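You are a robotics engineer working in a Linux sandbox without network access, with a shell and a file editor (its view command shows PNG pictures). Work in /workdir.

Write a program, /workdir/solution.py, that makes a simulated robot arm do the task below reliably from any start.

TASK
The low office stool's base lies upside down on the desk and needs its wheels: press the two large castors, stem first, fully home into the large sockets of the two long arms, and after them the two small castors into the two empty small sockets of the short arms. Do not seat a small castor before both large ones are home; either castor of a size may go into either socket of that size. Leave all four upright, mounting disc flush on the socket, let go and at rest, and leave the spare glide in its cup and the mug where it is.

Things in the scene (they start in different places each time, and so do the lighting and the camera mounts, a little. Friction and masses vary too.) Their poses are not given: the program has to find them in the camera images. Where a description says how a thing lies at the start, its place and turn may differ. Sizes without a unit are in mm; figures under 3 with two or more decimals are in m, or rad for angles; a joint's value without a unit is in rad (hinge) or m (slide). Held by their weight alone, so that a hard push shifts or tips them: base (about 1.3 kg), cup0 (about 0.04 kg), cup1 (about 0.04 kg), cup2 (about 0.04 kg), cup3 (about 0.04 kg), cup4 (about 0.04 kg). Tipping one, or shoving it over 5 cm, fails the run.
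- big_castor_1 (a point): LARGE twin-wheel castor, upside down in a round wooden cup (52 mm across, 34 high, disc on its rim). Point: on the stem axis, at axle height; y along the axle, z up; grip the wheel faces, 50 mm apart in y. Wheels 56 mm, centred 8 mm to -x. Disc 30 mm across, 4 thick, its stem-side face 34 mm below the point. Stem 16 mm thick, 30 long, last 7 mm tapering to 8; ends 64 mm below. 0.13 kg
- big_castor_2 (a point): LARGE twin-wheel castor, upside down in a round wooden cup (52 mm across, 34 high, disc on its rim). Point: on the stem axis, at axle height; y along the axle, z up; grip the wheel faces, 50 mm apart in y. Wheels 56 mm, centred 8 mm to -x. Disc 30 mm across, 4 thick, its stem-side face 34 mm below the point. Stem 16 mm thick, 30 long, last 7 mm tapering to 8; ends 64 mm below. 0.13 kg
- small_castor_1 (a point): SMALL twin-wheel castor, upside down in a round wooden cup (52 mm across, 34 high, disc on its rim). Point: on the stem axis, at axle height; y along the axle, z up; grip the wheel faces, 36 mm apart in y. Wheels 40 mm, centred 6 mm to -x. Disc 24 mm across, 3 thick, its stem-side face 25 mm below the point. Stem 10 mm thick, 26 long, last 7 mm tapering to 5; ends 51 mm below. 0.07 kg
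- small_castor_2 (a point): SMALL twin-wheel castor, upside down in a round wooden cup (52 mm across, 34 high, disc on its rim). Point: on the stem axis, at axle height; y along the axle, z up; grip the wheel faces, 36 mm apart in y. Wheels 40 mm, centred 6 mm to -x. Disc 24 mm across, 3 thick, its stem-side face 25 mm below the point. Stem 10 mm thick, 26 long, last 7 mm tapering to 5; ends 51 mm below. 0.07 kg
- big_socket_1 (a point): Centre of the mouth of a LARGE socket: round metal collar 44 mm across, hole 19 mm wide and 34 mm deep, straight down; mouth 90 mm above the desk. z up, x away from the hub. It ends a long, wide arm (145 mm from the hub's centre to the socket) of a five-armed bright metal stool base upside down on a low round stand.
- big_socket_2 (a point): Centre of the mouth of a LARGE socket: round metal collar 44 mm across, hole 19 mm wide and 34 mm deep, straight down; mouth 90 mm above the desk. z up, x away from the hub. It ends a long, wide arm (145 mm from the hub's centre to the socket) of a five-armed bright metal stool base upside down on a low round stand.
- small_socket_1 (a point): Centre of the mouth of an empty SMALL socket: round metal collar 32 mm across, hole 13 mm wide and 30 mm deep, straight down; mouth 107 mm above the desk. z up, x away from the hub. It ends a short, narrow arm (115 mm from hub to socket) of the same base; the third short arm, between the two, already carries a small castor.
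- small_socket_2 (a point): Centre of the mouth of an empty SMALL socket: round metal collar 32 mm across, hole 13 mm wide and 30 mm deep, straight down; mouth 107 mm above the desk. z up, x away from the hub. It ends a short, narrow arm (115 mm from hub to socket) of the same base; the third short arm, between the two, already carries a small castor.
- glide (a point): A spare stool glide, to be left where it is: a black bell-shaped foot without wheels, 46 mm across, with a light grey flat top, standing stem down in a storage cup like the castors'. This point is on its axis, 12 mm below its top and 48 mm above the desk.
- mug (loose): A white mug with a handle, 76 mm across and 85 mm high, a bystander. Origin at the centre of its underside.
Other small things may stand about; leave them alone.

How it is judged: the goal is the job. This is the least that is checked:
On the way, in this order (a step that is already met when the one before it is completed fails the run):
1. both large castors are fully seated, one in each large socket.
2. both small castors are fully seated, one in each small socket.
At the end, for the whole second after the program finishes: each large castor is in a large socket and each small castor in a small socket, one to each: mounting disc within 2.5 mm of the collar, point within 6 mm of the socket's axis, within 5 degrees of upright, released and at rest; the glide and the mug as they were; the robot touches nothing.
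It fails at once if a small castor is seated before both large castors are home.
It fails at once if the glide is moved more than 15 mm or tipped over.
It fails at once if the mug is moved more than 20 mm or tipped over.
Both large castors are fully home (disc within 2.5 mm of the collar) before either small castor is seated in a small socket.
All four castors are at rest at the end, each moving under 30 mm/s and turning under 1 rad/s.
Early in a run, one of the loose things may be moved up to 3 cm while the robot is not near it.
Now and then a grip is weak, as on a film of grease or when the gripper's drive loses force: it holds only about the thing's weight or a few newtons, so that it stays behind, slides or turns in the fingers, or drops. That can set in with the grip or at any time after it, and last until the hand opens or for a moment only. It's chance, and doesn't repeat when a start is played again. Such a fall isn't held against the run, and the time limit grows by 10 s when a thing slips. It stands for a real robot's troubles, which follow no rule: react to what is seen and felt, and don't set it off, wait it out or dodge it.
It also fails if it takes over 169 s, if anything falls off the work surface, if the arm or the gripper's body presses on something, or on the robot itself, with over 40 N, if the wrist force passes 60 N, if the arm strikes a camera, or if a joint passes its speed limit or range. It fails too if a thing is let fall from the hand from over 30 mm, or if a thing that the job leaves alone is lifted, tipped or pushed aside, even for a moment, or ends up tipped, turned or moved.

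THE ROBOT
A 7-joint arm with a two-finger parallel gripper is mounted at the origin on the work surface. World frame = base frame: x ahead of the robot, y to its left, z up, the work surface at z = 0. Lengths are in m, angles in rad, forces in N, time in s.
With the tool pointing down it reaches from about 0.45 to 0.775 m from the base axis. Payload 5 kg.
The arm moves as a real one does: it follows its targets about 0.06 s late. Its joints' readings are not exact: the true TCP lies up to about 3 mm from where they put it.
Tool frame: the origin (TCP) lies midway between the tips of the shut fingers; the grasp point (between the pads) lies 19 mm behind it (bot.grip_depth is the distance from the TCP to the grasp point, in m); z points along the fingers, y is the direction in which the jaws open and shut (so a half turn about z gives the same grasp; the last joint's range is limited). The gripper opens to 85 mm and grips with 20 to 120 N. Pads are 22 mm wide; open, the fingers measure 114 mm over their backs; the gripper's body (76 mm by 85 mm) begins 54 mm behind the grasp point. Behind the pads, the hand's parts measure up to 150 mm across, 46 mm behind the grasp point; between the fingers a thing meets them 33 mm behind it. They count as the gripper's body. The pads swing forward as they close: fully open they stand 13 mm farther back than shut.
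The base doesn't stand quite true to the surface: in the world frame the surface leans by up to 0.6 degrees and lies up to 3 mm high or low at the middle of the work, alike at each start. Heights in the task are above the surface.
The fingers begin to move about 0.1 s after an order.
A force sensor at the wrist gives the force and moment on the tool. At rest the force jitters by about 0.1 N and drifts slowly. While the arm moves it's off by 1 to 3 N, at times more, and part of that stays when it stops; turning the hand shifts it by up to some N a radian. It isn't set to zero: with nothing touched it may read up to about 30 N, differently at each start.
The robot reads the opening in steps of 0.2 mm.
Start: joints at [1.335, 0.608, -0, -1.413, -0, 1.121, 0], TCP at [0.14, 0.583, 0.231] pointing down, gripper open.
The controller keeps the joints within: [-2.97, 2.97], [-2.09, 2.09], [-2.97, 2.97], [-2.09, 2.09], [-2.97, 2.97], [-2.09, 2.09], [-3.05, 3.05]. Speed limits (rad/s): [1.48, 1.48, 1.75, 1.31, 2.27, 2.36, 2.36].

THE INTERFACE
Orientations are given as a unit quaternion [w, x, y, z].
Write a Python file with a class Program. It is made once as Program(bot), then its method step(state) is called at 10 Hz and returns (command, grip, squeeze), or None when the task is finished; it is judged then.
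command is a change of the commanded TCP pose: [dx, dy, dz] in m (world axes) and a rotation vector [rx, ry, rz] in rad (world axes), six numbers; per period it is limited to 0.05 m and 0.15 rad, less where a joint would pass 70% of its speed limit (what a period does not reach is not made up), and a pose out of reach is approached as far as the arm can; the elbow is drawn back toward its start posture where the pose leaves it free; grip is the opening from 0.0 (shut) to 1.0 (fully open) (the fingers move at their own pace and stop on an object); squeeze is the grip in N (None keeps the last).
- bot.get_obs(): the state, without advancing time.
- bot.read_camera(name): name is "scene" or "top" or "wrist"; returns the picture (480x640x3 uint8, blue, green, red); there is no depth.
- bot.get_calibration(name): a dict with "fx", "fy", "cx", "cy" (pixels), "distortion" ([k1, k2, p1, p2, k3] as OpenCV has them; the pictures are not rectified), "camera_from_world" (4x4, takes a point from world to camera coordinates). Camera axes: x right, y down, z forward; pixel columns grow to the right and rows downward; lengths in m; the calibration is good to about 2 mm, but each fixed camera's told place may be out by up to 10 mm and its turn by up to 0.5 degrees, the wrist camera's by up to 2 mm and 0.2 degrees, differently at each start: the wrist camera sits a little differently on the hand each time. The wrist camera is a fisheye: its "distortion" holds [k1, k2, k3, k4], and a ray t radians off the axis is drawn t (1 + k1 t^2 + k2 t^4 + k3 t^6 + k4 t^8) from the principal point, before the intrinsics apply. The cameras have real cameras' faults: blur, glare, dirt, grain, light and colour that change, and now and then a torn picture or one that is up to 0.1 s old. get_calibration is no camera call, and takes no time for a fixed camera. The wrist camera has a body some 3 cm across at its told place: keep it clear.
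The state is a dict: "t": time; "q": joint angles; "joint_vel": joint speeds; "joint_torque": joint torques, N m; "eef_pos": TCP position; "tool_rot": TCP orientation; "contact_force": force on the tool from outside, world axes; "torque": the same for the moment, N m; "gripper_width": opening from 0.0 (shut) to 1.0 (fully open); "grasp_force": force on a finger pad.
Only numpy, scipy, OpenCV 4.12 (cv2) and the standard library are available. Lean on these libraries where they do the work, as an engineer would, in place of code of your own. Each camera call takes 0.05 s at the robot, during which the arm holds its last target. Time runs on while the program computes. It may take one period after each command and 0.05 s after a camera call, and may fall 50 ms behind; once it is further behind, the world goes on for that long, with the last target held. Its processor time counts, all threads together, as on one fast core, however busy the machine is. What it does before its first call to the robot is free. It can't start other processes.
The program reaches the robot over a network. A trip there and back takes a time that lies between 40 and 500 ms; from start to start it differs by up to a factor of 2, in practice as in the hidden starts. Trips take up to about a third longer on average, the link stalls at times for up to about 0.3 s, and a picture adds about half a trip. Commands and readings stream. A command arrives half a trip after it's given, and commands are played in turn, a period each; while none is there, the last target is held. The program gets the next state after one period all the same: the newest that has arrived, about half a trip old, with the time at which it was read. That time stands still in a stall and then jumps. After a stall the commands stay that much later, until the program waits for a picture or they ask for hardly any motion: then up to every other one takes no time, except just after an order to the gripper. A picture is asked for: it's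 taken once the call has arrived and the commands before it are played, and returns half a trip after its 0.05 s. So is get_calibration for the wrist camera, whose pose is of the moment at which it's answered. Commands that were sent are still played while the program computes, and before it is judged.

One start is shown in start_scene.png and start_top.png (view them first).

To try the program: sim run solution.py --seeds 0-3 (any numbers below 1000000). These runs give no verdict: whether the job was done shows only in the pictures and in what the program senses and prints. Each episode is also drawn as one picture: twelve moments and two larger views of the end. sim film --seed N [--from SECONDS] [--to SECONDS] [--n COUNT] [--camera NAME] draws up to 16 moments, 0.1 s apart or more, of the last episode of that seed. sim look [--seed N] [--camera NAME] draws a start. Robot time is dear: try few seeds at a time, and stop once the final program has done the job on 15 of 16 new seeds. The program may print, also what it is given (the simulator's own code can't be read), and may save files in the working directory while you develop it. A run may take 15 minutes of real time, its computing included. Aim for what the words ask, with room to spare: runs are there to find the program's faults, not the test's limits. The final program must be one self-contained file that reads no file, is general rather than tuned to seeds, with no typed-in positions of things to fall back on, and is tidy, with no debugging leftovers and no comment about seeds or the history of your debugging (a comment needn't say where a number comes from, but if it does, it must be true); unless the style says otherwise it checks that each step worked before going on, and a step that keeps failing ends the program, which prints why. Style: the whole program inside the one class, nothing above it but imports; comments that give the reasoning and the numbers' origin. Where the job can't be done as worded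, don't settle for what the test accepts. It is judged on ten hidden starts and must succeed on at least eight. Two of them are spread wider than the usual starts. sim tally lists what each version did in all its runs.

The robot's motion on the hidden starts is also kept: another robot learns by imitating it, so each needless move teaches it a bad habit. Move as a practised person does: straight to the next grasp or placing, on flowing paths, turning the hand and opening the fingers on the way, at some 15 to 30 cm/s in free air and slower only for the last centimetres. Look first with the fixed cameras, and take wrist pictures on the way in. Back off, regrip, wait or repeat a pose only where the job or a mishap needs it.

View /workdir/start_scene.png

View /workdir/start_top.png

```bash
cd /workdir; ls -la; sim --help; sim run --help; sim look --help; sim film --help; nproc; python3 -V; python3 -c "import cv2,scipy,numpy;print(cv2.__version__,scipy.__version__,numpy.__version__)"; pip list 2>/dev/null
```

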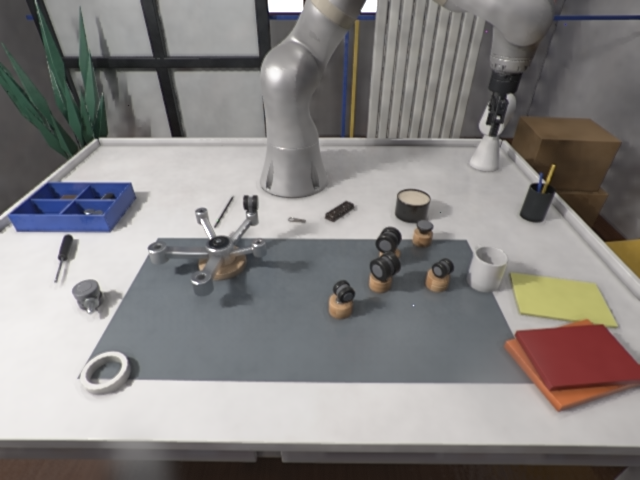

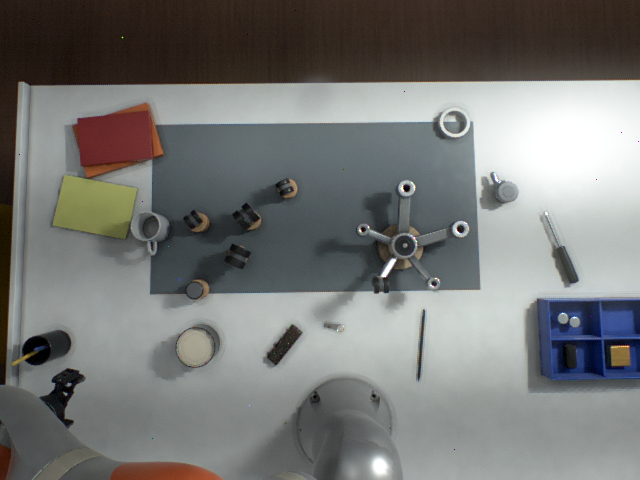

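```text
total 684
drwxr-xr-x  3 agent agent   4096 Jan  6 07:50 .
drwxr-xr-x 23 root  root    4096 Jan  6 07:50 ..
drwxr-xr-x  2 agent agent   4096 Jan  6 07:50 pics
-rw-r--r--  1 agent agent 295587 Jan  1  1970 start_scene.png
-rw-r--r--  1 agent agent 388369 Jan  1  1970 start_top.png
usage: sim [-h] {run,look,film,tally} ...

positional arguments:
  {run,look,film,tally}

options:
  -h, --help            show this help message and exit
usage: sim run [-h] [--seeds SEEDS] [--film] program

positional arguments:
  program

options:
  -h, --help     show this help message and exit
  --seeds SEEDS
  --film
usage: sim look [-h] [--seed SEED] [--camera CAMERA]

options:
  -h, --help       show this help message and exit
  --seed SEED
  --camera CAMERA
usage: sim film [-h] [--seed SEED] [--from START] [--to STOP] [--n N]
                [--camera CAMERA]

options:
  -h, --help       show this help message and exit
  --seed SEED
  --from START
  --to STOP
  --n N
  --camera CAMERA
4
Python 3.13.15
4.12.0 1.16.1 2.3.5
```

```bash
cd /workdir; ls pics; for s in 1 2 3; do sim look --seed $s --camera top; done; sim look --seed 1 --camera wrist; sim look --seed 1; ls pics; sim tally
```

```text
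picture: /workdir/pics/look_1.png
picture: /workdir/pics/look_2.png
picture: /workdir/pics/look_3.png
picture: /workdir/pics/look_4.png
picture: /workdir/pics/look_5.png
look_1.png
look_2.png
look_3.png
look_4.png
look_5.png
no runs yet
```

```bash
cd /workdir; python3 -c "
import cv2,numpy as np
a=[cv2.imread(f'pics/look_{i}.png') for i in range(1,6)]
print([x.shape for x in a])
cv2.imwrite('m.png',np.vstack([np.hstack(a[:2]),np.hstack(a[2:4])]))"
```

View /workdir/m.png

View /workdir/pics/look_5.png

```text
[(480, 640, 3), (480, 640, 3), (480, 640, 3), (480, 640, 3), (480, 640, 3)]
```

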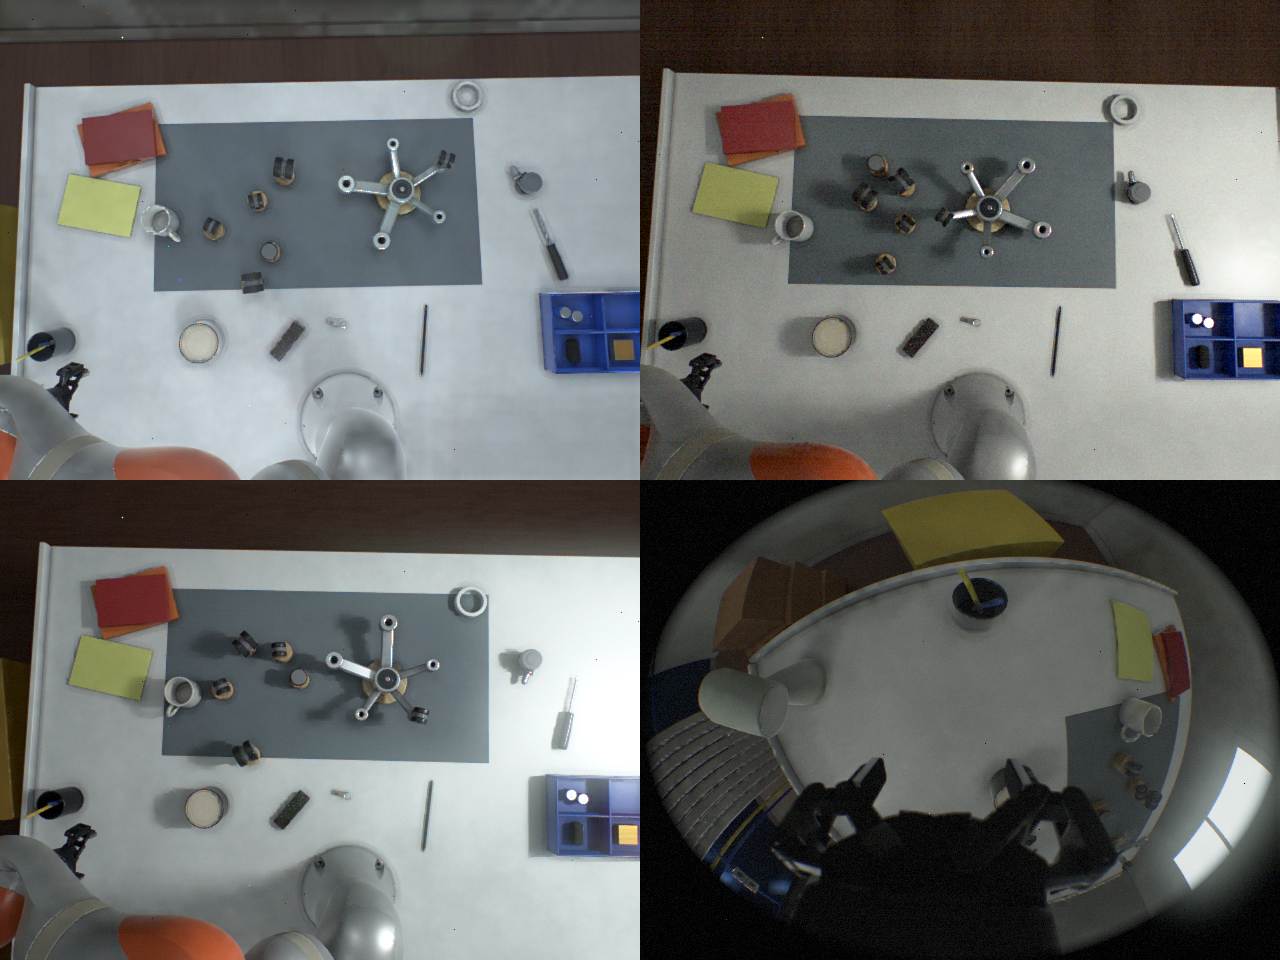

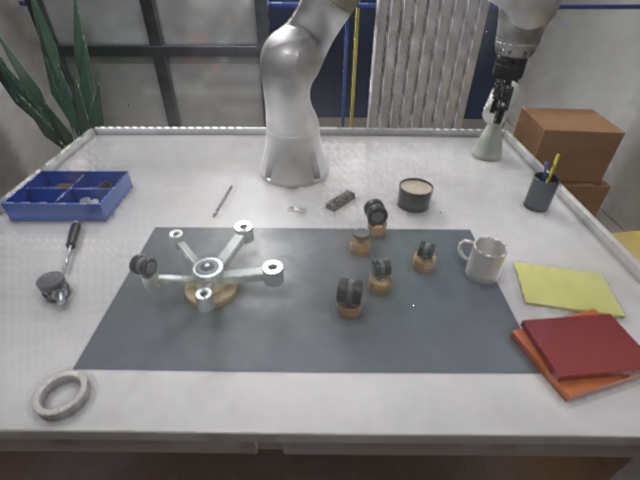

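```bash
cd /workdir; mkdir -p data; cat > grab.py <<'E'
import numpy as np, pickle, time, os
class Program:
    def __init__(s,bot): s.bot=bot
    def step(s,st):
        b=s.bot; d={'st':st}
        for c in ('top','scene','wrist'):
            d[c]=b.read_camera(c); d[c+'_cal']=b.get_calibration(c); print(c,b.get_obs()['t'])
        d['gd']=b.grip_depth
        print(st, os.getcwd(), [a for a in dir(b) if a[0]!='_'])
        for c in ('top','scene','wrist'): print(d[c+'_cal'])
        pickle.dump(d,open('data/start_%d.pkl'%time.time_ns(),'wb'))
        return None
E
time sim run grab.py --seeds 0-0; ls data pics
```

```text
seed 0: ran (1.89 s)
  peaks (forces smoothed over 0.04 s; joint_speed as a share of its limit): {'wrist_N': 0.02, 'joint_speed': 0.0}
  printed:
    top 0.125
    scene 0.3
    wrist 0.55
    {'t': 0.0, 'q': array([ 1.33499081e+00,  6.07795061e-01,  1.75302789e-05, -1.41319619e+00,
            2.10151675e-09,  1.12057598e+00,  1.72805706e-05]), 'joint_vel': array([-0.00115882, -0.00028103, -0.00106111,  0.0002496 ,  0.00070774,
            0.00199813,  0.00024723]), 'joint_torque': array([-1.62381517e-01, -5.83570939e+01, -5.46153759e-01,  2.38533783e+01,
           -6.56315396e-01,  2.49342802e-02,  5.68930212e-02]), 'eef_pos': array([0.14016548, 0.5833955 , 0.23132543]), 'tool_rot': array([-1.18005671e-05,  7.85375420e-01,  6.19019749e-01,  6.88394777e-06]), 'contact_force': array([  4.71735047,   8.85653074, -14.8212786 ]), 'torque': array([ 0.22852666, -0.28660249, -0.10106435]), 'grasp_force': 0.0, 'gripper_width': 1.0000585480093676} /workdir ['PlanningError', 'get_calibration', 'get_obs', 'grip_depth', 'read_camera']
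    {'fx': 489.59, 'fy': 489.59, 'cx': 316.41, 'cy': 217.19, 'distortion': array([0., 0., 0., 0., 0.]), 'camera_from_world': array([[-0.01018738, -0.99993188, -0.00569626,  0.07012153],
           [-0.99505974,  0.0107    , -0.09869964,  0.53244123],
           [ 0.09875386,  0.00466263, -0.99510097,  1.25584528],
           [ 0.        ,  0.        ,  0.        ,  1.        ]])}
    {'fx': 390.11, 'fy': 389.63, 'cx': 318.37, 'cy': 241.48, 'distortion': array([-5.351e-02,  6.217e-02,  3.000e-05,  8.800e-04, -2.040e-02]), 'camera_from_world': array([[-0.04749041,  0.99873999,  0.01622022, -0.05611374],
           [ 0.63000042,  0.04255021, -0.77542823, -0.25809841],
           [-0.77514136, -0.02660666, -0.63122734,  1.37291979],
           [ 0.        ,  0.        ,  0.        ,  1.        ]])}
    {'fx': 217.0933333333333, 'fy': 193.2133333333333, 'cx': 319.3066666666667, 'cy': 243.9333333333333, 'distortion': array([-0.01477, -0.03108,  0.00975, -0.00104]), 'camera_from_world': array([[ 9.72335019e-01, -2.33590613e-01, -1.92687220e-04,
            -9.94253770e-03],
           [-2.22941604e-01, -9.28253472e-01,  2.97728959e-01,
             5.34374836e-01],
           [-6.97255526e-02, -2.89449335e-01, -9.54650423e-01,
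             5.58692658e-01],
           [ 0.00000000e+00,  0.00000000e+00,  0.00000000e+00,
             1.00000000e+00]])}
1 run
data:
start_1799221919261530467.pkl

pics:
look_1.png
look_2.png
look_3.png
look_4.png
look_5.png

real	0m6.430s
user	0m0.039s
sys	0m0.004s
```

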